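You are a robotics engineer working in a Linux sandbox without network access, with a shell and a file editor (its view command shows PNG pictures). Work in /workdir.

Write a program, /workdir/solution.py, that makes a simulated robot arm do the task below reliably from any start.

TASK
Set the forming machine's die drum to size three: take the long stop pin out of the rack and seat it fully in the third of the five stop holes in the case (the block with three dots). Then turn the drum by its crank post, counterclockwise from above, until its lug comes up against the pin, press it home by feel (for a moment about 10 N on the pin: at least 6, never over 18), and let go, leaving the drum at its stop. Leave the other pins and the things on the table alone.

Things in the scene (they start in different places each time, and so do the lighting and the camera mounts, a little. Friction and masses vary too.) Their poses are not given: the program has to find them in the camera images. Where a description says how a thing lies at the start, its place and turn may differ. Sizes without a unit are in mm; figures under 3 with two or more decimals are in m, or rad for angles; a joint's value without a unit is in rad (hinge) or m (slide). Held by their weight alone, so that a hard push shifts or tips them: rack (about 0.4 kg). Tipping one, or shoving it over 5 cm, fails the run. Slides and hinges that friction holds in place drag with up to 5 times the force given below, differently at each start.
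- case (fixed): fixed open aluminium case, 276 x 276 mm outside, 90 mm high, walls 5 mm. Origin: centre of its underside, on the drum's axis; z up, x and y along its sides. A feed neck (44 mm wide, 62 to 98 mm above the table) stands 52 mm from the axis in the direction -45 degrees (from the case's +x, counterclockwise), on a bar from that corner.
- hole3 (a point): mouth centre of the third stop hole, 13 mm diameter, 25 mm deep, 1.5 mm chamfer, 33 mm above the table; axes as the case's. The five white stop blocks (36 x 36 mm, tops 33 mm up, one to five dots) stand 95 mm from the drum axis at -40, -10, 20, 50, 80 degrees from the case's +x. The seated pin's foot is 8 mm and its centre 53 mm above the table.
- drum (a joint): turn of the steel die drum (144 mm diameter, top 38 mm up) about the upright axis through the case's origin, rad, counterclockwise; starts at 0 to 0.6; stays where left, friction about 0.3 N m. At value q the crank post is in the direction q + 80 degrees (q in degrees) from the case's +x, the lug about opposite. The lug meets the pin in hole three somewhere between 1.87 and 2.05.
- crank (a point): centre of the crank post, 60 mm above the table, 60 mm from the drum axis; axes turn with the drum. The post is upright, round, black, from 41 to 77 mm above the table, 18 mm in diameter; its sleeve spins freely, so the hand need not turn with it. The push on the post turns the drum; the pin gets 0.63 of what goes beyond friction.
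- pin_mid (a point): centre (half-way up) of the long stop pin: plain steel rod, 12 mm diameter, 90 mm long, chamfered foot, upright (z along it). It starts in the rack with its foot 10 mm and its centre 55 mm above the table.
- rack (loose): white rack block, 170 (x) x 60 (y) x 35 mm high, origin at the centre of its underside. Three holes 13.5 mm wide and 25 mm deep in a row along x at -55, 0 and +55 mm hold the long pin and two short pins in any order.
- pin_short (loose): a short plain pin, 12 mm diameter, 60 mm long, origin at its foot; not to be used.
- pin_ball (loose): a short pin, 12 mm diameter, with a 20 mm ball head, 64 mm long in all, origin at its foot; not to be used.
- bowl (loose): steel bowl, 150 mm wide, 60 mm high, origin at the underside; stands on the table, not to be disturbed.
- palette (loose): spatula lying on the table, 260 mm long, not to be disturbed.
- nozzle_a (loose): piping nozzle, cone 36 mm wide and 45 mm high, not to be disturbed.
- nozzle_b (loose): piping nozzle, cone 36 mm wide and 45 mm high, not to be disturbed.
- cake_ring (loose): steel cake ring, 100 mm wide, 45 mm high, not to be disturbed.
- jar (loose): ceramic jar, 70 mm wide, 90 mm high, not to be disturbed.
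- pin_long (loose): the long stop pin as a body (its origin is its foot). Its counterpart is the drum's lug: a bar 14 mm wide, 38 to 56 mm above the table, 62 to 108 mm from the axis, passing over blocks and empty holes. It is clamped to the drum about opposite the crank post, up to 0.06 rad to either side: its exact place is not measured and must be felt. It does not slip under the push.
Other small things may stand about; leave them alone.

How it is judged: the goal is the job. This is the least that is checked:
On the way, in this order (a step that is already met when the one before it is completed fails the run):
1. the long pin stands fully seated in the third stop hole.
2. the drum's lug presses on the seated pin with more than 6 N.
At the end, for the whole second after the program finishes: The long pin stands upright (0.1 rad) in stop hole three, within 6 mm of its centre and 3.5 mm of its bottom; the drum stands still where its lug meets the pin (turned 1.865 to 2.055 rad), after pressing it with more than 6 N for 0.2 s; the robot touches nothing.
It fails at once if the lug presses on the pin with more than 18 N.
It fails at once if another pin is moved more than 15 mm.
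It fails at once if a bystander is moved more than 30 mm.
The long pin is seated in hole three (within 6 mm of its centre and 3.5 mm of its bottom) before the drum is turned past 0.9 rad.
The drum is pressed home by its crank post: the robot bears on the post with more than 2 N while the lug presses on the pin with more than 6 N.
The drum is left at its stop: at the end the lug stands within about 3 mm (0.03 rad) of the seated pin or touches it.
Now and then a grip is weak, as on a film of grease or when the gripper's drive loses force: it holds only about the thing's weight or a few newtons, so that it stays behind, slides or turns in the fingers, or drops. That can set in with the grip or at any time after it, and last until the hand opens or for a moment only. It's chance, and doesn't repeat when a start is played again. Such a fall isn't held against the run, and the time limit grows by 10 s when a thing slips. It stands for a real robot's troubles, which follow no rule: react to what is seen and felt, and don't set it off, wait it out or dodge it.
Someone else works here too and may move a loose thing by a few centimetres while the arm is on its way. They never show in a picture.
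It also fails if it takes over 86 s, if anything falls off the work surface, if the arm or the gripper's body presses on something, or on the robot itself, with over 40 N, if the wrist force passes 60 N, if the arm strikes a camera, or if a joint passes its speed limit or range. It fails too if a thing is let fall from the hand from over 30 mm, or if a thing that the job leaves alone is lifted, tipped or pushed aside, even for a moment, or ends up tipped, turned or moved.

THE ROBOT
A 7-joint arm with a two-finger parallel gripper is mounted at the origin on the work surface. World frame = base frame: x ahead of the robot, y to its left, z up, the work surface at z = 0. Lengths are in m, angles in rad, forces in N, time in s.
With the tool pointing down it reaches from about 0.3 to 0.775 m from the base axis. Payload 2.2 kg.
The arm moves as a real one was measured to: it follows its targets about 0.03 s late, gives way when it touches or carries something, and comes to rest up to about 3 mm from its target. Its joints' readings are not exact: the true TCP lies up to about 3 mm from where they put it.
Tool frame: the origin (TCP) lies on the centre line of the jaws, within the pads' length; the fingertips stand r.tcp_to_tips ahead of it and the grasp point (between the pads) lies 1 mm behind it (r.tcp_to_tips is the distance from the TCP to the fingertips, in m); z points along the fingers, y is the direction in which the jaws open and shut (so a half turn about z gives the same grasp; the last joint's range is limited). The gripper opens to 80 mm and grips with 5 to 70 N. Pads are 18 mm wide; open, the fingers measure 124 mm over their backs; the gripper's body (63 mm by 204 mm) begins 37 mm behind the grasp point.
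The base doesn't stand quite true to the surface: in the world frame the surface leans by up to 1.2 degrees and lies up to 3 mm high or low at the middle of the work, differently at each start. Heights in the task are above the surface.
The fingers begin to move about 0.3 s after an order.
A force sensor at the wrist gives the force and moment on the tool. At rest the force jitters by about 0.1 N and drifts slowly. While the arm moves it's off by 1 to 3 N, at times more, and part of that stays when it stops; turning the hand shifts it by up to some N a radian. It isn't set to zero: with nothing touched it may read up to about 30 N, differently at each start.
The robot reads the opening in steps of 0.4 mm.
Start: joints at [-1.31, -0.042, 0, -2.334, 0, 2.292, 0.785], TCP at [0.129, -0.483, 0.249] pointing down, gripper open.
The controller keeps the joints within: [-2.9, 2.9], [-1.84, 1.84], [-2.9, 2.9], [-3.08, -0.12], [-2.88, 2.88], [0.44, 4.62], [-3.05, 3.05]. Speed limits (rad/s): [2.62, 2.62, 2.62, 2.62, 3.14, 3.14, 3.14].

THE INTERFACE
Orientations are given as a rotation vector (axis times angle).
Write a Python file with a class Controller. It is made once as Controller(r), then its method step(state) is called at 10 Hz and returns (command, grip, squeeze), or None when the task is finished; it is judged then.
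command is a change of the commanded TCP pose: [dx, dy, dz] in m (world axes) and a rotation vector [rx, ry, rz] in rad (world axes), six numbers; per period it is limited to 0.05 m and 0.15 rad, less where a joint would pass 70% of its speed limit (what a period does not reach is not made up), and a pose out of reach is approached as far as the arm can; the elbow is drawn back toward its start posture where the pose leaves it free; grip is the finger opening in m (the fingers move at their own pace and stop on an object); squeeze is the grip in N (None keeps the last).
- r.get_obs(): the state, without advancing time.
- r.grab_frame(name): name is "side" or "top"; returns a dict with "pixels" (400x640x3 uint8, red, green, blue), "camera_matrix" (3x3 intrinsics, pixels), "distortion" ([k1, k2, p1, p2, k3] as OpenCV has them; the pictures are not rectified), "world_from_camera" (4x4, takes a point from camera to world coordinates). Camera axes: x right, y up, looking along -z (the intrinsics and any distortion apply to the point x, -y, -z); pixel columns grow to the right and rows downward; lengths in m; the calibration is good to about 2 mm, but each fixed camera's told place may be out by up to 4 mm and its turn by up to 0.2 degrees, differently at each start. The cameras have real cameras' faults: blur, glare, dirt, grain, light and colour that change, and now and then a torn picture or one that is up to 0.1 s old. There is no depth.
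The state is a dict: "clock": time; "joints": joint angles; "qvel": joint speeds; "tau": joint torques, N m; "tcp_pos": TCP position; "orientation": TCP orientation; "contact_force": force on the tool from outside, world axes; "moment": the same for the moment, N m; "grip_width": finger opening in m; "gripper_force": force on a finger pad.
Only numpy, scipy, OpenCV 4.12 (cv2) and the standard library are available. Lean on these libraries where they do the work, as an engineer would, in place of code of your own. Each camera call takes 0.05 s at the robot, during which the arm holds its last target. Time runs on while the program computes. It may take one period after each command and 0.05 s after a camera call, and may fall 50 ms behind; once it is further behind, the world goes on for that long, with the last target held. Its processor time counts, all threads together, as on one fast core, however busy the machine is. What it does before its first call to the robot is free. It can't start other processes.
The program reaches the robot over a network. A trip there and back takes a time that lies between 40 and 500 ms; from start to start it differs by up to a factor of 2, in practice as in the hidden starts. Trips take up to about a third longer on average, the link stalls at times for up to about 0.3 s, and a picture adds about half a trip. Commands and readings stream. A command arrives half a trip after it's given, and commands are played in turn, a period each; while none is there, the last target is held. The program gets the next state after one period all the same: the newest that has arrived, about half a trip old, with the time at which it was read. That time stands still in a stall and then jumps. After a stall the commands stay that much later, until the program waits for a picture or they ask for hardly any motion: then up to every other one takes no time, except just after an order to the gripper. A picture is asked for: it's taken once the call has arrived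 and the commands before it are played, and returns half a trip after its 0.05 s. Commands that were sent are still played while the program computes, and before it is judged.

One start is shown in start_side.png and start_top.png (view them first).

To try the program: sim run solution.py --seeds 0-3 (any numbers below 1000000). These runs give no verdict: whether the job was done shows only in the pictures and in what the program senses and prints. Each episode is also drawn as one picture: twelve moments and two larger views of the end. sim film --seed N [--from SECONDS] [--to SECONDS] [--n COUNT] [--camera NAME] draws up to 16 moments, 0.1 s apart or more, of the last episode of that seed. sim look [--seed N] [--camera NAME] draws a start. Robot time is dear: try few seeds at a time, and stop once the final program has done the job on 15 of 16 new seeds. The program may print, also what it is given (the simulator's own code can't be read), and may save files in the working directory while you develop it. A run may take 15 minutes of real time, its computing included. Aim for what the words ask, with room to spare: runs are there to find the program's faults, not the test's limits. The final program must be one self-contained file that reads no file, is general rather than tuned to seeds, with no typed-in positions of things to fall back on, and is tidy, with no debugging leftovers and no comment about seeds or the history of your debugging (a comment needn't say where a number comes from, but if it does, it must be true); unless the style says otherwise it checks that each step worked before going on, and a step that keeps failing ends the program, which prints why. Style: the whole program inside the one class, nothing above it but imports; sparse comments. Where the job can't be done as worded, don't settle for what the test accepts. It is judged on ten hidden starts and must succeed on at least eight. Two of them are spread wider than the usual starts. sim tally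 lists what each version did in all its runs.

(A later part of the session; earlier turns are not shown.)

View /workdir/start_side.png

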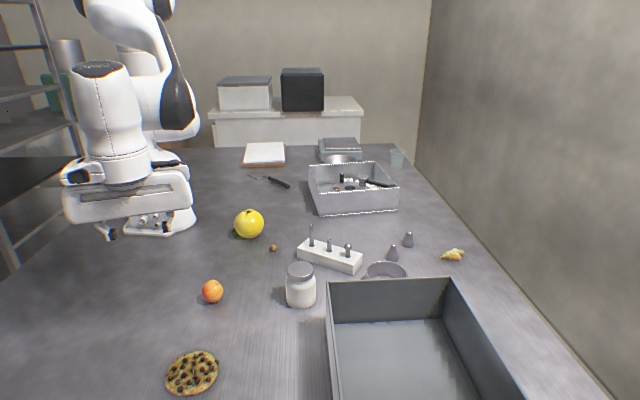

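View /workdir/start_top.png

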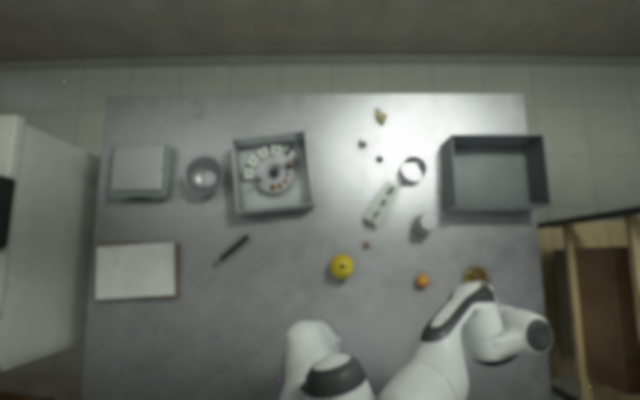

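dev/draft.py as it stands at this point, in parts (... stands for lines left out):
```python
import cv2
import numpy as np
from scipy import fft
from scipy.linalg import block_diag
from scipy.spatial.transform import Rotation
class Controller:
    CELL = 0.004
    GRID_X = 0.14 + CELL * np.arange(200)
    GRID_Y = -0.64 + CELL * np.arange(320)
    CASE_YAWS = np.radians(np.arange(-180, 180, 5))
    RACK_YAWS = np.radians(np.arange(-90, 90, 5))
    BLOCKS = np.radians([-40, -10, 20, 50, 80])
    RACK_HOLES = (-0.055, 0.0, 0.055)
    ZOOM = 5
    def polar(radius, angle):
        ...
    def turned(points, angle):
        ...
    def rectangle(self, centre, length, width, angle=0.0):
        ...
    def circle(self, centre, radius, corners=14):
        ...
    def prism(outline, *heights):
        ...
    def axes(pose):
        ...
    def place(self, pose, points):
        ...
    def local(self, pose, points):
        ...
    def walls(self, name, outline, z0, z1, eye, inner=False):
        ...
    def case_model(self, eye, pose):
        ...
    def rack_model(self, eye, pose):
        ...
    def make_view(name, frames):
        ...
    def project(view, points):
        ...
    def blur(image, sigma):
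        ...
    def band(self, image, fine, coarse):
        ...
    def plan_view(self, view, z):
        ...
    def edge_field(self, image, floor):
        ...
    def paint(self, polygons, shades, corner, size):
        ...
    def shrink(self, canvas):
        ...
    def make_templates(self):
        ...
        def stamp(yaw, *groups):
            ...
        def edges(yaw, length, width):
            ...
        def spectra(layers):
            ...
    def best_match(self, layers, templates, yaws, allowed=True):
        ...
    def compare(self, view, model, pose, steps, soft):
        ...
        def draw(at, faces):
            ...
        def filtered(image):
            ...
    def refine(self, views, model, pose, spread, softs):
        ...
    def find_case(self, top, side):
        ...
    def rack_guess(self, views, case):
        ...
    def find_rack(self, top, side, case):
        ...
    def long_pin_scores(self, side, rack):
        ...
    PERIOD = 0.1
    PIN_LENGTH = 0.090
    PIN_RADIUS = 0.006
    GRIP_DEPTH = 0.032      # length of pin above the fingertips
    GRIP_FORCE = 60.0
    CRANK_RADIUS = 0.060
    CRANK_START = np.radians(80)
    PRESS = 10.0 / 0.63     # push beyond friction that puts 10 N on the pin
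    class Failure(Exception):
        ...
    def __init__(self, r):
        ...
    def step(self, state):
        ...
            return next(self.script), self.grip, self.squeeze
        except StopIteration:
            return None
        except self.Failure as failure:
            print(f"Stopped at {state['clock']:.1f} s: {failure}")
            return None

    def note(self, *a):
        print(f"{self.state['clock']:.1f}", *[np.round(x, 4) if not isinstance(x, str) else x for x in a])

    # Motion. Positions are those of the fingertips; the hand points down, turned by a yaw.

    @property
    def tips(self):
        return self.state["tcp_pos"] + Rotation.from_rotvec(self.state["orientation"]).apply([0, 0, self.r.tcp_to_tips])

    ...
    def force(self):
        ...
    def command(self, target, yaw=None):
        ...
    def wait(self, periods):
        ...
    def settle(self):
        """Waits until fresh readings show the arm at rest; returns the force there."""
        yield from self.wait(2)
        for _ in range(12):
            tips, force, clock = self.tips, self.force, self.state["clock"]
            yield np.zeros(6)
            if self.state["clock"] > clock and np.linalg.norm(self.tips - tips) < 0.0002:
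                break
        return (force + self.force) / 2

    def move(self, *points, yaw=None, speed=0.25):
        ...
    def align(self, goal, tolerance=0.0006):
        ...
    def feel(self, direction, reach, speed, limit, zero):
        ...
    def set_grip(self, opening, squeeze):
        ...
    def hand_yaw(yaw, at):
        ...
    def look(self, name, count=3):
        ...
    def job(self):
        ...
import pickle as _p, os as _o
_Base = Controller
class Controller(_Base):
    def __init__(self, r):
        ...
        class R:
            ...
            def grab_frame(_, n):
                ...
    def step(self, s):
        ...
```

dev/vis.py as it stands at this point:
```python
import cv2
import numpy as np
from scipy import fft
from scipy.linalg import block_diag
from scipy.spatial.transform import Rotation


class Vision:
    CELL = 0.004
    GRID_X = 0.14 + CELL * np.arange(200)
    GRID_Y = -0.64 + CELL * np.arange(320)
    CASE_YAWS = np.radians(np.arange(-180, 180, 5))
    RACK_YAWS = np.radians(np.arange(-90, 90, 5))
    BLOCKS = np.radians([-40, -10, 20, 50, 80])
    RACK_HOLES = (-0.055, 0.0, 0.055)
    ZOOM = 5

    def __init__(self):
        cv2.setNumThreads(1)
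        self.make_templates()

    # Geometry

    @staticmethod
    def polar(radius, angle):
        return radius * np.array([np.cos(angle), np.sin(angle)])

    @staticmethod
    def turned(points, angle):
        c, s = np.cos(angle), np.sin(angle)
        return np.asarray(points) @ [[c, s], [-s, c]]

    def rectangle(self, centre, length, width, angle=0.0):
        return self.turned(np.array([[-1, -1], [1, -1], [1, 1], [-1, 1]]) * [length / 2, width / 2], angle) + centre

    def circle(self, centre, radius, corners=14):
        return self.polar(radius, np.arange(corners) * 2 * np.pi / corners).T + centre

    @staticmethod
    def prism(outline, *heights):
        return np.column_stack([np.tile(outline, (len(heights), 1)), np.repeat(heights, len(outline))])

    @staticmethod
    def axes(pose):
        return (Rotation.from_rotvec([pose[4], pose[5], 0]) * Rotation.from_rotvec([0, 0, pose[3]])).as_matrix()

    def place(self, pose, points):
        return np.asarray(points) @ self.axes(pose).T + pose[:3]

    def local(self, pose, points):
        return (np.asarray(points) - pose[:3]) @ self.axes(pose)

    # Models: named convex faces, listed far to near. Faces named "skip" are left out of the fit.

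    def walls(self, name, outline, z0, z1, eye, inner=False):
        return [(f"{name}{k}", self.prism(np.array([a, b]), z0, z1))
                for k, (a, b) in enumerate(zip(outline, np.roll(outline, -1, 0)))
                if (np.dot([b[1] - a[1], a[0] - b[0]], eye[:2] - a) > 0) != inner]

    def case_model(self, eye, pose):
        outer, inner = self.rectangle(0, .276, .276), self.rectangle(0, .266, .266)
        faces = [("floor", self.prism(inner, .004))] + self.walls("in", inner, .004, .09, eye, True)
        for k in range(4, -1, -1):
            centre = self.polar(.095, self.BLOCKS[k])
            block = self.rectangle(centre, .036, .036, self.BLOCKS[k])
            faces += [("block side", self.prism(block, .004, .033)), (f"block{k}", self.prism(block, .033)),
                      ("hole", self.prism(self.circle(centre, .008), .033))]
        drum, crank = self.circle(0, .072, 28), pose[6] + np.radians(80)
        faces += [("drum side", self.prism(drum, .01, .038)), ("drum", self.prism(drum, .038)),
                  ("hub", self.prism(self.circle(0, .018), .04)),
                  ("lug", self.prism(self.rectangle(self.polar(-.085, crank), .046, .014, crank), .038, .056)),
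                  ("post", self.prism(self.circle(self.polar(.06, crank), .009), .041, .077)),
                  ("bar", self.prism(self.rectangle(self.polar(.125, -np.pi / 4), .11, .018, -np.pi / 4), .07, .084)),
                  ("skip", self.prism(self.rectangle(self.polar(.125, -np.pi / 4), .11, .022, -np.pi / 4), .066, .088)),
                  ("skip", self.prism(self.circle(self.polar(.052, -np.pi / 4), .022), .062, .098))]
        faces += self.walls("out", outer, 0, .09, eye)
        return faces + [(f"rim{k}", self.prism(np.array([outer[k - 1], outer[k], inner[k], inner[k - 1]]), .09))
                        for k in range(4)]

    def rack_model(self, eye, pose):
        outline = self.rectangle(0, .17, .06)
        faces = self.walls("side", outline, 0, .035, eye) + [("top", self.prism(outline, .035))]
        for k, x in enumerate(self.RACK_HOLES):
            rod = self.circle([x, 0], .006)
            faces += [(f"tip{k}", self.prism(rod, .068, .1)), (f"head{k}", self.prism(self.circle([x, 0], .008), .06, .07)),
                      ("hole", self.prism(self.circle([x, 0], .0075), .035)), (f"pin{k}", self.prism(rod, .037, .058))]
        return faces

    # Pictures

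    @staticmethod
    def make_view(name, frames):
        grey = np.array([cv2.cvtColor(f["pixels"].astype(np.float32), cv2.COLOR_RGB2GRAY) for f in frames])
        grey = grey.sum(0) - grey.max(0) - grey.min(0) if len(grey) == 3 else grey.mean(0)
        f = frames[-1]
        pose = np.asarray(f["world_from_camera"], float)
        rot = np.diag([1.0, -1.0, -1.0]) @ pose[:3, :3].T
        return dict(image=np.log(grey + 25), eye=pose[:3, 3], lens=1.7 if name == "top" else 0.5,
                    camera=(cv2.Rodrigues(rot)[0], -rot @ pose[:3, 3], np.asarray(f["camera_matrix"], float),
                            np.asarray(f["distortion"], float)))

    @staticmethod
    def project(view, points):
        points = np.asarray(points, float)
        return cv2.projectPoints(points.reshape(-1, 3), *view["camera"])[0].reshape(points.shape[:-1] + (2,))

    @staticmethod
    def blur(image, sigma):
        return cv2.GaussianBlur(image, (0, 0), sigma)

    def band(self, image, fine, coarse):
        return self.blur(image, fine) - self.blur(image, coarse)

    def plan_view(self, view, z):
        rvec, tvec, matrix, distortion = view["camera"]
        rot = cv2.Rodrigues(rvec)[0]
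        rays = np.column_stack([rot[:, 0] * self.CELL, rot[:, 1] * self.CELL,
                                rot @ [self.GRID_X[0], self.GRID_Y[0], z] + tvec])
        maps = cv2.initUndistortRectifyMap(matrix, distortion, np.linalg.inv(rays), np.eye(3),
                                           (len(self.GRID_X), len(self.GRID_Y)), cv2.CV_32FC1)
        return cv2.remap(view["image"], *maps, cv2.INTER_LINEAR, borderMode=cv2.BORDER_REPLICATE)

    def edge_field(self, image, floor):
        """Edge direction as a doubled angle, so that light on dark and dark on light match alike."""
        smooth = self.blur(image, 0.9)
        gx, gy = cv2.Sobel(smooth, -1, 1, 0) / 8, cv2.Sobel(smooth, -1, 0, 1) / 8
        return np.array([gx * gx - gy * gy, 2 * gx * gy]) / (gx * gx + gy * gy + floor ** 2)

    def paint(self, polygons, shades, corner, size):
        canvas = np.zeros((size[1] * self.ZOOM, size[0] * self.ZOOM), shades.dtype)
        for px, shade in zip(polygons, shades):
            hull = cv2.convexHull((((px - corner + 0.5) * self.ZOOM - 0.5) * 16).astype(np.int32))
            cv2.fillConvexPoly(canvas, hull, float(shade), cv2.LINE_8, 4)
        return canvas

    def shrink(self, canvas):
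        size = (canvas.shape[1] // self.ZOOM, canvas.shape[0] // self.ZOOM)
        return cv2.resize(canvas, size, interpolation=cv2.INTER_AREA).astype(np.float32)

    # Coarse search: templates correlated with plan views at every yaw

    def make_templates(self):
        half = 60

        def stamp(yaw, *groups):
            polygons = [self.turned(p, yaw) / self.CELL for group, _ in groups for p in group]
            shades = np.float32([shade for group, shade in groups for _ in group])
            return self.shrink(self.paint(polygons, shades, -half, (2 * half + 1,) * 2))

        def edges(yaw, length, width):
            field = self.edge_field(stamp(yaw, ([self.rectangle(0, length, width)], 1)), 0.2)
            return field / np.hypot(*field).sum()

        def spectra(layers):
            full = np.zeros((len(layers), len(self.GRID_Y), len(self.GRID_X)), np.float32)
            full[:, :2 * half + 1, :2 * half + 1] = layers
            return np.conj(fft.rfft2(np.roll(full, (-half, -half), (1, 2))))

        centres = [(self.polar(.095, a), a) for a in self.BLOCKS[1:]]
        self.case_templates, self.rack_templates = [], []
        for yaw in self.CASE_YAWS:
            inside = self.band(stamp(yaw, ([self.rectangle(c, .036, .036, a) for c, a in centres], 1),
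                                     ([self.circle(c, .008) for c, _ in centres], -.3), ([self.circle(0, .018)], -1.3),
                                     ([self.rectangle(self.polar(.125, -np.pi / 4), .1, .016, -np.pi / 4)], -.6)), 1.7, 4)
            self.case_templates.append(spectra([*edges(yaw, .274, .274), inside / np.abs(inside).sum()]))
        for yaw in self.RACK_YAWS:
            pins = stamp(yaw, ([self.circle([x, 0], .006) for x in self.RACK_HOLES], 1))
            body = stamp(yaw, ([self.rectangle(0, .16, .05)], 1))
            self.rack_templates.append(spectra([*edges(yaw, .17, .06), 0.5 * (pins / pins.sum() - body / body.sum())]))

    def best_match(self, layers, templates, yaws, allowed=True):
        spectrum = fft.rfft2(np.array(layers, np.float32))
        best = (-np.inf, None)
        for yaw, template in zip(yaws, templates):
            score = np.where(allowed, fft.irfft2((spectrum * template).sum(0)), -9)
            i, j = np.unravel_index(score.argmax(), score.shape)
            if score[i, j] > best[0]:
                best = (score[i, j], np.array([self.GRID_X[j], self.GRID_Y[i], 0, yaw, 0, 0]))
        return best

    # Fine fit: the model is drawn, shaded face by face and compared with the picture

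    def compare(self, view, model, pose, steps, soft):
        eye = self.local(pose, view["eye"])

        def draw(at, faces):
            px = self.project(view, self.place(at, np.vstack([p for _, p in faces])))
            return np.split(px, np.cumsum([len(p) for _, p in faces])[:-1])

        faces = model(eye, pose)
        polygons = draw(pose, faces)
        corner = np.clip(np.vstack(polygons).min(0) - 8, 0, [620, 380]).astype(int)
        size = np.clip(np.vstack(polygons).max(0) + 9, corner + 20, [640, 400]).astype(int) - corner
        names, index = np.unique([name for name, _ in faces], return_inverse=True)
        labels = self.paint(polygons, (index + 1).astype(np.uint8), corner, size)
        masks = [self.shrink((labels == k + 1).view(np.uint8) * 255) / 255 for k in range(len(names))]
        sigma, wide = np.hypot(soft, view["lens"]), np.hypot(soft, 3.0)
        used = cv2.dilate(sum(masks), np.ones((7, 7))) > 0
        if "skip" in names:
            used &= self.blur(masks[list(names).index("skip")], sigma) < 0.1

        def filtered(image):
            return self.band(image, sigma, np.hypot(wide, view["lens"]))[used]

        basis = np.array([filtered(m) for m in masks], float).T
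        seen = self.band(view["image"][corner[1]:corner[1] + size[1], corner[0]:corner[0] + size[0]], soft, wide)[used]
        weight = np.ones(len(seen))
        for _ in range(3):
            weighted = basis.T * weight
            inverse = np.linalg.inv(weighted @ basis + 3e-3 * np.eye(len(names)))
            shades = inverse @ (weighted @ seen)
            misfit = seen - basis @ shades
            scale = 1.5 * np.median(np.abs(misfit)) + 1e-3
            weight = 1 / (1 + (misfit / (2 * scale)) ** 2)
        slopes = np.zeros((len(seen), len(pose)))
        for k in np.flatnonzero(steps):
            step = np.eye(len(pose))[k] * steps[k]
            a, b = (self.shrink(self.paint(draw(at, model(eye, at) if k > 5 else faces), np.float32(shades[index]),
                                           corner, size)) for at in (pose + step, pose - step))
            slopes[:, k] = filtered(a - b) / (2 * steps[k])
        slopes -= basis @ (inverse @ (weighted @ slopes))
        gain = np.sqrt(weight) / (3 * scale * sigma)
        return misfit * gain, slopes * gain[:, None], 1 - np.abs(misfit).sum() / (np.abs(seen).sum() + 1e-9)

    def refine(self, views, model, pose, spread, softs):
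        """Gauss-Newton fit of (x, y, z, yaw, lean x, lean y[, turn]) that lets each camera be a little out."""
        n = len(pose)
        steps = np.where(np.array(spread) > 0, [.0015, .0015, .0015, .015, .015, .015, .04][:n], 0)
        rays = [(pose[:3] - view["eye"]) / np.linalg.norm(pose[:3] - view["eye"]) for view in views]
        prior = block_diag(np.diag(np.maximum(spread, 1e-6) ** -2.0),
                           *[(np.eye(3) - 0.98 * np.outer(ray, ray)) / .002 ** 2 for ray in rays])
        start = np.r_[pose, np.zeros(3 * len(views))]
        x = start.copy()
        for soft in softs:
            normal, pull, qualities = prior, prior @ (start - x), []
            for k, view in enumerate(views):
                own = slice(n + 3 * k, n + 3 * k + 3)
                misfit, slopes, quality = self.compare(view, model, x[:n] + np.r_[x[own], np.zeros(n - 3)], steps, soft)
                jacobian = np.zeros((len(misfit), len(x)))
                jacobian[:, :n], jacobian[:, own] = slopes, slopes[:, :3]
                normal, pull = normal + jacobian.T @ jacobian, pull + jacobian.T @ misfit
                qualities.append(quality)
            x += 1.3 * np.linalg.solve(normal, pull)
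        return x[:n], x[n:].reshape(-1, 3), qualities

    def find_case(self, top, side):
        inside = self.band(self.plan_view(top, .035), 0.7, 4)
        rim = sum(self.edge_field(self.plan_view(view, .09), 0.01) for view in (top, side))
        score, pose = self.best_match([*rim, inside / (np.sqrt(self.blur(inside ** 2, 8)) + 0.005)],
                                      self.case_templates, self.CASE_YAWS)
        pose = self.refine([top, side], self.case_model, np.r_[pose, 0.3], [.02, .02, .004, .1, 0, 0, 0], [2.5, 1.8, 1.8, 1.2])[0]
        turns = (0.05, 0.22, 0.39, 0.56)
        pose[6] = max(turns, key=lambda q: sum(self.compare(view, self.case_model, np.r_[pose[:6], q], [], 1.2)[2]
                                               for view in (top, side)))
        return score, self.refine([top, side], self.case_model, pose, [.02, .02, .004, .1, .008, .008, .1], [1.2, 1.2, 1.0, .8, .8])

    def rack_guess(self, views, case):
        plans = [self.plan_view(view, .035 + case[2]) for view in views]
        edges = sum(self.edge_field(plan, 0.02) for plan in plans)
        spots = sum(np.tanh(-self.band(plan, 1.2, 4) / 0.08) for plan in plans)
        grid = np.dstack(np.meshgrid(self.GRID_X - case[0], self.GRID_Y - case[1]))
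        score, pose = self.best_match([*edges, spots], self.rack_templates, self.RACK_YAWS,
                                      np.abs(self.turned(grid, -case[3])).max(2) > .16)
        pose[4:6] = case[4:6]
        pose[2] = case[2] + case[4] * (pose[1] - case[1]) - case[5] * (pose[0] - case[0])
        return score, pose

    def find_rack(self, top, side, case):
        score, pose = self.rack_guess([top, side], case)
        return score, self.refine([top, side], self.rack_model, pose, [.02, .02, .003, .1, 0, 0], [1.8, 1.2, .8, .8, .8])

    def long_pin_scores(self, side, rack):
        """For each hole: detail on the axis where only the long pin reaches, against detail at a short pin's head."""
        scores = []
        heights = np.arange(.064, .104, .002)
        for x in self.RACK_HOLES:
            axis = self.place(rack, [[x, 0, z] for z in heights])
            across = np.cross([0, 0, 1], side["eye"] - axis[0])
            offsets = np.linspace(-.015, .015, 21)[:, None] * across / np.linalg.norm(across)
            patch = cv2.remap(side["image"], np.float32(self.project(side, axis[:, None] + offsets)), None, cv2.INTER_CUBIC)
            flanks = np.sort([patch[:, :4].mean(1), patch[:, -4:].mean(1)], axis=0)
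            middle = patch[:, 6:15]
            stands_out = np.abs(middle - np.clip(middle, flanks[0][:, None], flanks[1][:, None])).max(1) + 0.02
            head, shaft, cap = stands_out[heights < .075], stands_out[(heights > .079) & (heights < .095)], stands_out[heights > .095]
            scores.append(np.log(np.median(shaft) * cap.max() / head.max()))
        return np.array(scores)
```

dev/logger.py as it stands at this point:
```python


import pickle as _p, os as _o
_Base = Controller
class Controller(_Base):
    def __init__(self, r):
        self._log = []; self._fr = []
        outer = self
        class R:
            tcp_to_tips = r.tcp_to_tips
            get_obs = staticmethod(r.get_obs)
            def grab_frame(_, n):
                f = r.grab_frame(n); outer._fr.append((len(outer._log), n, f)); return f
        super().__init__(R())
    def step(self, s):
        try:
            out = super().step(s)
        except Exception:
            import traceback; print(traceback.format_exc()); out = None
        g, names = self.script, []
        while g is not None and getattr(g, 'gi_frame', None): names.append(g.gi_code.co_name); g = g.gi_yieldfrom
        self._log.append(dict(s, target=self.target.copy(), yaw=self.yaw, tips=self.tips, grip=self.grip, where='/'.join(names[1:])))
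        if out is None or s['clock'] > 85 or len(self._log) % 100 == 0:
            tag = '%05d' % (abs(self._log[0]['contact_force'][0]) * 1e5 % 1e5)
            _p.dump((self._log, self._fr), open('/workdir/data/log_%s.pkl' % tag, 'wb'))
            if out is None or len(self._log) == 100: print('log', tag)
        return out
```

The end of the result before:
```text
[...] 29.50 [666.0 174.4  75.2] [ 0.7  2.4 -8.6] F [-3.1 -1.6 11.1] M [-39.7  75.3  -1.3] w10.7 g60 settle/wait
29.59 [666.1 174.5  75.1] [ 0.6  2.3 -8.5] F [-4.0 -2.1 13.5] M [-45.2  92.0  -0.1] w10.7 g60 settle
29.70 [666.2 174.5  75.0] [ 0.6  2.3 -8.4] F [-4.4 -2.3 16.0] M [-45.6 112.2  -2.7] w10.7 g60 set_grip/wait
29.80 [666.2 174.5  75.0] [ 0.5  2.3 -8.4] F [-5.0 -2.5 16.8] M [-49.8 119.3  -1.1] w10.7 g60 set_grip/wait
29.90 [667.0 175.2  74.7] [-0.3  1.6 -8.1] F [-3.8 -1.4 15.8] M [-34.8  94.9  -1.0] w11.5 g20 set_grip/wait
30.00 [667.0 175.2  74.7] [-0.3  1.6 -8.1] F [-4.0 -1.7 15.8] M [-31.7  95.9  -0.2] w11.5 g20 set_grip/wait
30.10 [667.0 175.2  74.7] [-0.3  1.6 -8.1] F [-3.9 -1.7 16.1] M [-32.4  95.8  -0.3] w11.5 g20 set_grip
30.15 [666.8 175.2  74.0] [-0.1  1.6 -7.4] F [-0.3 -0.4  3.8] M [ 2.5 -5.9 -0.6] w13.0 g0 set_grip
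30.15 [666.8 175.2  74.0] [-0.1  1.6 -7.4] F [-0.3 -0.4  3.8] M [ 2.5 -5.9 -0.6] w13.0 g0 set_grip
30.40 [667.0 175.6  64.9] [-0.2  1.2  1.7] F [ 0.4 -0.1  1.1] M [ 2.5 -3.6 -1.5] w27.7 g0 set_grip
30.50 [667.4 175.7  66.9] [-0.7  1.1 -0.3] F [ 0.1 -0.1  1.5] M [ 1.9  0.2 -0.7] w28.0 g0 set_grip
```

```bash
cd /workdir; cat > dev/head.py <<'E'
import cv2
import numpy as np
from scipy import fft
from scipy.linalg import block_diag
from scipy.spatial.transform import Rotation


class Controller:
    """Seats the long pin in stop hole three, then pushes the drum's crank post until the lug presses on it.

    A pose is (x, y, z, yaw, lean about x, lean about y); the case's has the drum's turn as a seventh number.
    """

    PERIOD = 0.1
    BLOCKS = np.radians([-40, -10, 20, 50, 80])
    BLOCK_TOP, HOLE_BOTTOM, RIM, INNER_WALL = 0.033, 0.008, 0.090, 0.133
    CRANK_RADIUS, CRANK_START, POST_RADIUS = 0.060, np.radians(80), 0.009
    RACK_HOLES, RACKED_TOP = (-0.055, 0.0, 0.055), 0.100
    PIN_LENGTH = 0.090
    PRESS = 10.0 / 0.63             # push beyond friction that puts 10 N on the pin
    REACH = 0.755
    FINGER_BACK, FINGER_SIDE = 0.010, 0.009     # half sizes of the shut fingers, just above their tips
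    GRIP_DEPTH = 0.032              # length of pin above the fingertips
    CELL, ZOOM = 0.004, 5
    GRID_X, GRID_Y = 0.14 + CELL * np.arange(200), -0.64 + CELL * np.arange(320)
    CASE_YAWS, RACK_YAWS = np.radians(np.arange(-180, 180, 5)), np.radians(np.arange(-90, 90, 5))

    class Failure(Exception):
        pass

    def __init__(self, r):
        cv2.setNumThreads(1)
        self.make_templates()
        self.r = r
        self.grip, self.squeeze = 0.08, 50.0
        self.script = self.job()

    def step(self, state):
        self.state = state
        try:
            return next(self.script), self.grip, self.squeeze
        except StopIteration:
            return None
        except self.Failure as failure:
            self.say(f"giving up: {failure}")
            return None

    def say(self, text):
        print(f"{self.state['clock']:5.1f} s  {text}")

    # The job

    def job(self):
        self.target = self.home = self.tips
        self.hand = Rotation.from_rotvec(self.state["orientation"])
        top, side = self.look("top"), self.look("side")
        self.locate_case(top, side)
        self.locate_rack(top, side)
        self.grip = 0.0
        yield from self.gauge_case()
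        yield from self.set_pin()
        yield from self.turn_drum()

    def locate_case(self, top, side):
        for _ in range(3):
            score, pose, shifts = self.find_case(top, side)
            if score > 1.0:
                self.case, self.case_in_top = pose, pose[:3] + shifts[0]
                self.seen_case, self.top_eye = pose.copy(), top["eye"]
                self.up = self.axes(pose)[:, 2]
                return
            top, side = self.look("top"), self.look("side")
        raise self.Failure("the case is not to be seen")

    def locate_rack(self, top, side):
        for _ in range(3):
            score, pose, shifts = self.find_rack(top, side, self.seen_case)
            if score > 1.1:
                self.rack, self.rack_in_top = pose, pose[:3] + shifts[0]
                self.rack_in_side = self.track_rack(side, pose + np.r_[shifts[1], 0, 0, 0])
                self.likely_holes = list(np.argsort(-self.long_pin_scores(side, self.rack_in_side[0])))
                return
            top, side = self.look("top"), self.look("side")
        raise self.Failure("the rack is not to be seen")

    def in_case(self, xy, z):
        return self.place(self.case, [*xy, z])

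    @property
    def hole(self):
        return self.polar(.095, self.BLOCKS[2])

    @property
    def case_hand(self):
        return self.hand_pose(self.case[3] + np.pi / 2, self.case)

    def gauge_case(self):
        """Corrects the case's place by touching its rim and two of its walls with the shut fingers."""
        def reachable(*spots):
            distances = [np.hypot(*self.in_case(spot, self.RIM)[:2]) for spot in spots]
            return np.array(spots[int(np.argmin(np.maximum(distances, self.REACH)))])

        wall, depth = self.INNER_WALL, self.RIM - .008
        rim = reachable((wall + .0025, self.hole[1]), (-wall - .0025, self.hole[1]))
        yield from self.move(self.in_case(rim, .15), self.case_hand, speed=.35)
        yield from self.move(self.in_case(rim, self.RIM + .014))
        touch = yield from self.feel(-self.up, .03, .015)
        if touch is None:
            raise self.Failure("the case's rim is not where it was seen")
        self.case[:3] += self.up * (self.local(self.case, touch)[2] - self.RIM)
        yield from self.move(self.in_case(rim, self.RIM + .008))
        height = self.RIM + .008
        for axis, spot, finger in ((0, rim, self.FINGER_BACK),
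                                   (1, reachable(*[(x, wall) for x in (self.hole[0], .03, -.03, -.09)]), self.FINGER_SIDE)):
            sign = np.sign(spot[axis])
            spot[axis] = sign * (wall - finger - .014)
            yield from self.move(self.in_case(spot, height))
            if height != depth:
                yield from self.move(self.in_case(spot, depth))
            height = depth
            outward = sign * self.axes(self.case)[:, axis]
            touch = yield from self.feel(outward, .03, .012)
            if touch is None:
                raise self.Failure("a wall of the case is not where it was seen")
            self.note("wall", self.local(self.case, touch))
            self.case[:3] += outward * (sign * self.local(self.case, touch)[axis] + finger - wall)
            yield from self.move(self.target - .012 * outward)
        self.say(f"case gauged, {np.round(1000 * (self.case - self.seen_case)[:3], 1)} mm from where it was seen")

    def racked_pin(self, hole, top_height=None):
        """The top of the pin in a rack hole, corrected by the top camera's error as measured at the case."""
        def on_level(point, z):
            return point + (self.top_eye - point) * (z - point[2]) / (self.top_eye[2] - point[2])

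        error = self.case[:3] - on_level(self.case_in_top, self.case[2])
        offset = self.place(self.rack, [self.RACK_HOLES[hole], 0, self.RACKED_TOP]) - self.rack[:3]
        base = self.rack[2] + self.case[2] - self.seen_case[2] if top_height is None else top_height - offset[2]
        return on_level(self.rack_in_top, base) + error + offset

    def rack_has_moved(self):
        before, quality = self.rack_in_side
        now, new_quality = self.track_rack(self.look("side"), before)
        ends = [[x, 0, 0] for x in self.RACK_HOLES]
        shift = np.linalg.norm(self.place(now, ends) - self.place(before, ends), axis=1).max()
        self.note("rack shift", shift, quality, new_quality)
        return shift > .004 or new_quality < 0.6 * quality

    def touch_pin_top(self, top, reach):
        """Brings the shut fingers down on an upright pin; returns where they met it, or None."""
        yield from self.align(top + .010 * self.up, .0012)
        touch = yield from self.feel(-self.up, .010 + reach, .015)
        if touch is not None:
            yield from self.move(self.target + self.up * ((touch - self.target) @ self.up + .005))
        return touch

    def find_long_pin(self):
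        """Returns the top of the long pin in the rack, confirmed by touch, with the fingers just above it."""
        tried, surveys = 0, 0
        while tried < 3:
            hole = self.likely_holes[tried]
            top = self.racked_pin(hole)
            yield from self.travel(top, .14, self.hand_pose(self.rack[3] + np.pi / 2, top))
            yield from self.move(top + .014 * self.up)
            if surveys < 2 and self.rack_has_moved():
                self.say("the rack has moved, looking again")
                yield from self.step_aside()
                self.locate_rack(self.look("top"), self.look("side"))
                tried, surveys = 0, surveys + 1
                continue
            touch = yield from self.touch_pin_top(top, .012)
            if touch is not None:
                self.likely_holes.insert(0, self.likely_holes.pop(tried))
                self.note("pin top", touch - top, self.racked_pin(hole, touch[2]) - self.place(self.rack, [self.RACK_HOLES[hole], 0, .1]))
                return self.racked_pin(hole, touch[2])
            tried += 1
        raise self.Failure("the long pin is not in the rack")

    def grasp_pin(self, top):
        """Grips the upright pin and draws it 35 mm up; returns whether it came."""
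        yield from self.set_grip(.034)
        yield from self.align(top + .005 * self.up, .001)
        blocked = yield from self.feel(-self.up, self.GRIP_DEPTH + .005, .04, 4)
        depth = self.GRIP_DEPTH if blocked is None else (top - blocked) @ self.up - .003
        if depth < .016:
            return False
        zero = yield from self.align(top - depth * self.up)
        yield from self.set_grip(0.0, 60.0)
        self.note("grip", self.state["grip_width"], self.force - zero)
        if not self.holding:
            return False
        self.overhang = self.PIN_LENGTH - (top - self.tips) @ self.up
        grasp = self.target
        if (yield from self.feel(self.up, .035, .04, 5)) is not None:
            yield from self.move(grasp, speed=.05)
            return False
        self.note("lifted", self.state["grip_width"], self.force - zero)
        return self.holding

    def insert_pin(self):
        """Carries the pin to hole three and works it in; returns whether it went in without being dropped."""
        def above(offset, foot):
            return self.in_case(self.hole + offset, foot + self.overhang)

        def foot_height():
            return self.local(self.case, self.tips)[2] - self.overhang

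        clear = self.RIM + self.GRIP_DEPTH
        yield from self.travel(above(0, clear), clear + self.overhang, self.case_hand, speed=.25)
        yield from self.move(above(0, self.BLOCK_TOP + self.GRIP_DEPTH))
        yield from self.feel(-self.up, self.GRIP_DEPTH - .006, .04, 3)
        # The jaws centre the pin along the case's x, so the hole is sought along y first.
        offsets = .0035 * np.array([(0, 0), (0, 1), (0, -1), (0, -2), (0, 2), (1, .5), (1, -.5), (-1, -.5), (-1, .5),
                                    (-1, 1.5), (1, 1.5), (1, -1.5), (-1, -1.5)])
        block, last = None, None
        for offset in offsets:
            hover = max(foot_height(), self.BLOCK_TOP) + .004 if last is None else foot_height() + .004
            if last is None:
                yield from self.align(above(offset, hover - .002))
            else:
                yield from self.move(above(last, hover))
                zero = yield from self.settle()
                yield from self.move(above(offset, hover))
                side_force = (yield from self.settle()) - zero
                if abs(side_force @ self.axes(self.case)[:, :2] @ (offset - last)) > 2 * np.linalg.norm(offset - last):
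                    yield from self.move(above(last, hover - .004))
                    return self.holding
                yield from self.align(above(offset, hover))
            if not self.holding:
                return False
            yield from self.feel(-self.up, hover - self.HOLE_BOTTOM + .006, .018, 5, give=.0003)
            self.note("probe", offset, self.local(self.case, self.tips - self.overhang * self.up) - [*self.hole, 0])
            block = foot_height() if block is None else block
            if foot_height() < max(self.HOLE_BOTTOM + .005, block - .018):
                return self.holding
            last = offset
        raise self.Failure("the pin does not find hole three")

    def release_pin(self):
        self.grip = .028
        yield self.command(self.tips)
        yield from self.set_grip(.028)
        yield from self.move(self.in_case(self.local(self.case, self.target)[:2], self.HOLE_BOTTOM + self.PIN_LENGTH + .012))

    def set_pin(self):
        top = None
        for _ in range(4):
            if top is None:
                top = yield from self.find_long_pin()
            if not (yield from self.grasp_pin(top)):
                self.say("the pin did not come with the hand")
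                yield from self.set_grip(.034)
                yield from self.move(top + .02 * self.up)
                self.grip, top = 0.0, None
                continue
            if not (yield from self.insert_pin()):
                raise self.Failure("the pin was dropped")
            yield from self.release_pin()
            yield from self.set_grip(0.0)
            seated = self.in_case(self.hole, self.HOLE_BOTTOM + self.PIN_LENGTH)
            top = yield from self.touch_pin_top(seated, .008)
            if top is None:
                raise self.Failure("the pin is not in hole three")
            proud = (top - seated) @ self.up
            if proud < .003:
                self.say(f"pin seated, its top within {abs(proud) * 1000:.1f} mm of the right height")
                return
        raise self.Failure("the pin could not be seated")

    def turn_drum(self):
        """Pushes the post round with the side of the shut fingers, which is kept square to the post's path."""
        height, radius = .061, self.CRANK_RADIUS
        behind = self.POST_RADIUS + self.FINGER_SIDE
        middle = self.hand_pose(self.case[3] + self.CRANK_START + 1.0 + np.pi / 2, self.case)

        def pusher(turn, ahead=0.0, trim=(0.0, 0.0)):
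            xy = self.turned([radius + trim[0], ahead - behind], turn + self.CRANK_START)
            return self.in_case(xy, height + trim[1]), Rotation.from_rotvec((turn - 1.0) * self.up) * middle

        def sense():
            x, y, z = self.local(self.case, self.tips)
            angle = np.arctan2(y, x) % (2 * np.pi) + np.arctan2(behind, radius)
            push = self.turned(((zero - self.force) @ self.axes(self.case))[:2], -angle)[1]
            return angle - self.CRANK_START, push, np.array([np.hypot(radius, behind) - np.hypot(x, y), height - z])

        goal = min(self.case[6], .6) - .25
        start, hand = pusher(goal)
        yield from self.travel(start, .11, hand)
        yield from self.move(start + .025 * self.up)
        if (yield from self.feel(-self.up, .025, .04, 4)) is not None:
            goal = -.25
            start, hand = pusher(goal)
            yield from self.travel(start, .11, hand)
            if (yield from self.feel(-self.up, (self.target - start) @ self.up, .04, 4)) is not None:
                raise self.Failure("no room for the fingers behind the crank post")
        zero = yield from self.settle()

        goals, drags, lag, trim, clock, held = [goal] * 3, [], 0.0, np.zeros(2), 0.0, 0
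        problem = "the drum does not reach its stop"
        for _ in range(250):
            turn, push, error = sense()
            fresh, clock = self.state["clock"] > clock, self.state["clock"]
            if fresh:
                lag += 0.5 * (goals[-3] - turn - lag)
                trim = np.clip(trim + 0.15 * error, -.012, .012)
                if 1.55 < turn < 1.80:
                    drags.append(push)
            rate = np.interp(turn, [1.2, 1.5], [.5, .12])
            self.note("q", turn, lag, push, error, trim, self.force - zero)
            if push > 46 or turn > 2.25:
                problem = f"the drum {'jams' if push > 46 else 'meets no stop'} at {turn:.2f} rad"
                break
            if turn > 1.80 and drags:
                friction = np.median(drags[-12:])
                missing = np.clip(39 - friction, 13.5, self.PRESS) - (push - friction)
                rate = np.clip(0.011 * missing, -.1, rate)
                held = held + fresh if abs(missing) < 1.5 else 0
                if held > 5:
                    self.say(f"pressed home at {turn:.2f} rad with {0.63 * (push - friction):.1f} N on the pin "
                             f"(drag {friction:.1f} N)")
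                    problem = None
                    break
            goals.append(goals[-1] + (rate * self.PERIOD if fresh or turn < 1.2 else 0))
            yield self.command(*pusher(goals[-1] - lag, radius * lag, trim))
        yield from self.move(pusher(sense()[0], -.008)[0], speed=.05)
        yield from self.move(self.target + .08 * self.up)
        yield from self.settle()
        if problem:
            raise self.Failure(problem)

    # Motion. Places are those of the fingertips; the hand points down.

    @property
    def tips(self):
        return self.state["tcp_pos"] + Rotation.from_rotvec(self.state["orientation"]).apply([0, 0, self.r.tcp_to_tips])

    @property
    def force(self):
        return np.array(self.state["contact_force"])

    @property
    def holding(self):
        return .008 < self.state["grip_width"] < .016

    def hand_pose(self, yaw, at):
        """Square to the table; of the two yaws half a turn apart, the one with the last joint nearer mid-range."""
        middle = np.arctan2(at[1], at[0]) + np.pi / 4
        yaw += np.pi * np.round((middle - yaw) / np.pi)
        return Rotation.from_matrix(self.axes([0, 0, 0, yaw, *self.case[4:6]])) * Rotation.from_rotvec([np.pi, 0, 0])

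    def command(self, target, hand=None):
        hand = self.hand if hand is None else hand
        before, after = (p - h.apply([0, 0, self.r.tcp_to_tips]) for p, h in ((self.target, self.hand), (target, hand)))
        turn = (hand * self.hand.inv()).as_rotvec()
        self.target, self.hand = np.array(target), hand
        return np.r_[after - before, turn]

    def settle(self):
        """Waits until fresh readings show the arm at rest; returns the force there."""
        yield np.zeros(6)
        yield np.zeros(6)
        for _ in range(12):
            tips, force, clock = self.tips, self.force, self.state["clock"]
            yield np.zeros(6)
            if (self.state["clock"] > clock + .05 and np.linalg.norm(self.tips - tips) < .0003
                    and np.linalg.norm(self.force - force) < 1):
                break
        return (force + self.force) / 2

    def move(self, goal, hand=None, speed=0.3):
        start, first = self.target, self.hand
        turn = np.zeros(3) if hand is None else (hand * first.inv()).as_rotvec()
        # The hand turns the way round that keeps the last joint in its range.
        swing = np.arctan2(goal[1], goal[0]) - np.arctan2(start[1], start[0])
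        if abs(turn[2]) > 1 and abs(self.state["joints"][6] + swing - turn[2]) > 2.8:
            turn *= 1 - 2 * np.pi / np.linalg.norm(turn)
        distance = np.linalg.norm(goal - start)
        duration = max(1.5 * distance / speed, np.sqrt(6 * distance / 0.8), 1.5 * np.linalg.norm(turn) / 1.35)
        periods = int(duration / self.PERIOD) + 1
        for t in np.arange(1, periods + 1) / periods:
            share = t * t * (3 - 2 * t)
            yield self.command(start + share * (goal - start), Rotation.from_rotvec(share * turn) * first)

    def travel(self, goal, height, hand, speed=0.3):
        """Rises to a height above the table and crosses to a point over the goal."""
        for point, pose in ((self.target, None), (goal, hand)):
            yield from self.move(self.in_case(self.local(self.case, point)[:2], height), pose, speed)

    def step_aside(self):
        yield from self.travel(self.home, .2, self.hand_pose(self.rack[3] + np.pi / 2, self.rack), speed=.35)

    def align(self, goal, tolerance=0.0006):
        """Goes to a point and trims out the arm's resting error; returns the force there."""
        if np.linalg.norm(goal - self.target) > .003:
            yield from self.move(goal)
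        force = yield from self.settle()
        for _ in range(3):
            error = goal - self.tips
            if np.linalg.norm(error[:2]) < tolerance and abs(error[2]) < .002:
                break
            yield self.command(self.target + np.clip(error, -.004, .004))
            force = yield from self.settle()
        return force

    def feel(self, direction, reach, speed, limit=2.0, give=0.0):
        """Advances until pushed back, yielding sideways by give (m/N a period); returns the place of contact or None."""
        zero = yield from self.settle()
        start, sent, aside = self.target, 0.0, np.zeros(3)
        while True:
            load = self.force - zero
            if -load @ direction > limit or sent >= reach:
                push = (zero - (yield from self.settle())) @ direction
                if push > 0.8 * limit:
                    self.note("touch", push, self.tips)
                    return self.tips - .0001 * push * direction
                if sent >= reach:
                    return None
            load -= direction * (load @ direction)
            size = np.linalg.norm(load)
            if size > 1:
                aside = np.clip(aside + give * load * (1 - 1 / size), -.004, .004)
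            sent = min(sent + speed * self.PERIOD, reach)
            yield self.command(start + sent * direction + aside)

    def set_grip(self, opening, squeeze=50.0):
        self.grip, self.squeeze = opening, squeeze
        for k in range(25):
            width, clock = self.state["grip_width"], self.state["clock"]
            yield np.zeros(6)
            stopped = k > 5 and self.state["clock"] > clock + .05 and abs(self.state["grip_width"] - width) < .0003
            if abs(self.state["grip_width"] - opening) < .002 or (stopped and self.holding and opening < width):
                return

E
python3 - <<'E'
v=open('/workdir/dev/vis.py').read()
v=v[v.index("    # Geometry"):]
a=v.index("    def find_case")
b=v.index("    def long_pin_scores")
v=v[:a]+'''    def find_case(self, top, side):
        views = [top, side]
        inside = self.band(self.plan_view(top, .035), 0.7, 4)
        rim = sum(self.edge_field(self.plan_view(view, self.RIM), 0.01) for view in views)
        score, pose = self.best_match([*rim, inside / (np.sqrt(self.blur(inside ** 2, 8)) + 0.005)],
                                      self.case_templates, self.CASE_YAWS)
        pose = self.refine(views, self.case_model, np.r_[pose, 0.3], [.02, .02, .004, .1, 0, 0, 0], [2.5, 1.8, 1.8, 1.2])[0]
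        pose[6] = max((.05, .22, .39, .56), key=lambda turn: sum(
            self.compare(view, self.case_model, np.r_[pose[:6], turn], [], 1.2)[2] for view in views))
        pose, shifts, _ = self.refine(views, self.case_model, pose, [.02, .02, .004, .1, .008, .008, .1], [1.2, 1.2, 1, .8, .8])
        return score, pose, shifts

    def find_rack(self, top, side, case):
        plans = [self.plan_view(view, .035 + case[2]) for view in (top, side)]
        edges = sum(self.edge_field(plan, 0.02) for plan in plans)
        spots = sum(np.tanh(-self.band(plan, 1.2, 4) / 0.08) for plan in plans)
        grid = np.dstack(np.meshgrid(self.GRID_X - case[0], self.GRID_Y - case[1]))
        outside_case = np.abs(self.turned(grid, -case[3])).max(2) > .16
        score, pose = self.best_match([*edges, spots], self.rack_templates, self.RACK_YAWS, outside_case)
        pose[2] = case[2] + case[4] * (pose[1] - case[1]) - case[5] * (pose[0] - case[0])
        pose[4:6] = case[4:6]
        pose, shifts, _ = self.refine([top, side], self.rack_model, pose, [.02, .02, .003, .1, 0, 0], [1.8, 1.2, .8, .8, .8])
        return score, pose, shifts

    def track_rack(self, side, pose):
        pose, shifts, qualities = self.refine([side], self.rack_model, pose, [.02, .02, 0, .1, 0, 0], [1.5, .8, .8, .8])
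        return pose + np.r_[shifts[0], 0, 0, 0], qualities[0]

'''+v[b:]
v=v.replace('''    @staticmethod
    def make_view''','''    def look(self, name):
        return self.make_view(name, [self.r.grab_frame(name) for _ in range(3)])

    @staticmethod
    def make_view''')
open('/workdir/dev/tail.py','w').write(v)
l=open('/workdir/dev/logger.py').read()
l=l.replace("yaw=self.yaw, ","").replace("    def step(self, s):",'''    def note(self, *a):
        self._notes.append(f"{self.state['clock']:.1f} " + ' '.join(x if isinstance(x, str) else str(np.round(x, 4)) for x in a))
        if a[0] not in ('q', 'touch'): print('   ', self._notes[-1])
    def step(self, s):''').replace("self._log = [];","self._log = []; self._notes = []; np.set_printoptions(suppress=True, linewidth=200);")
l=l.replace("_p.dump((self._log, self._fr)","_p.dump((self._log, self._fr, self._notes, {k: v for k, v in vars(self).items() if k in ('case','seen_case','rack','case_in_top','rack_in_top','rack_in_side','top_eye','likely_holes','overhang')})").replace("or len(self._log) == 100","")
open('/workdir/dev/logger.py','w').write(l)
E
sed -i 's/^L,fr=\(.*\)$/L,fr=\1[:2]/' dev/show.py
cat > dev/build.sh <<'E'
cat dev/head.py dev/tail.py dev/logger.py > dev/draft.py
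E
sh dev/build.sh; time sim run dev/draft.py --seeds 1-2
```

```text
seed 1: ran (59.89 s, 0.5 s of it while the program computed)
  peaks (forces smoothed over 0.04 s; joint_speed as a share of its limit): {'wrist_N': 28.69, 'joint_speed': 0.4}
  printed:
        10.3 wall [0.1152 0.0309 0.0825]
        13.4 wall [0.089  0.1201 0.0824]
     13.8 s  case gauged, [-6.8 -5.2  4.1] mm from where it was seen
        17.8 rack shift 0.0003 0.6201 0.5957
        20.3 pin top [ 0.0008 -0.001   0.0021] [-0.0071 -0.0032  0.0062]
        24.6 grip 0.0111 [ 0.3166 -0.0304  0.7089]
        26.2 lifted 0.0111 [-0.2002 -0.1941 -1.2392]
        35.5 probe [0. 0.] [0.0022 0.0006 0.0067]
     40.3 s  pin seated, its top within 0.9 mm of the right height
     56.5 s  pressed home at 2.07 rad with 9.5 N on the pin (drag 15.4 N)
    log 68167
seed 2: ran (60.22 s, 0.61 s of it while the program computed)
  peaks (forces smoothed over 0.04 s; joint_speed as a share of its limit): {'wrist_N': 30.12, 'joint_speed': 0.42}
  printed:
        9.9 wall [0.1141 0.0311 0.0824]
        13.5 wall [0.0896 0.1253 0.0824]
     13.8 s  case gauged, [-7.7  4.6 -0.1] mm from where it was seen
        17.5 rack shift 0.0002 0.4243 0.4169
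        20.5 pin top [ 0.0009 -0.0013 -0.0007] [-0.0082  0.0041 -0.0008]
        25.0 grip 0.0107 [-0.2806  0.2815  1.375 ]
        26.7 lifted 0.0107 [ 0.0766 -0.3181 -1.0471]
        36.3 probe [0. 0.] [ 0.0028 -0.0004  0.0073]
     40.9 s  pin seated, its top within 0.4 mm of the right height
     56.5 s  pressed home at 2.02 rad with 9.7 N on the pin (drag 15.1 N)
    log 17937
seed 1 drawn, picture: /workdir/pics/film_23_1.png
seed 2 drawn, picture: /workdir/pics/film_23_2.png
2 run

real	2m18.177s
user	0m0.222s
sys	0m0.008s
```

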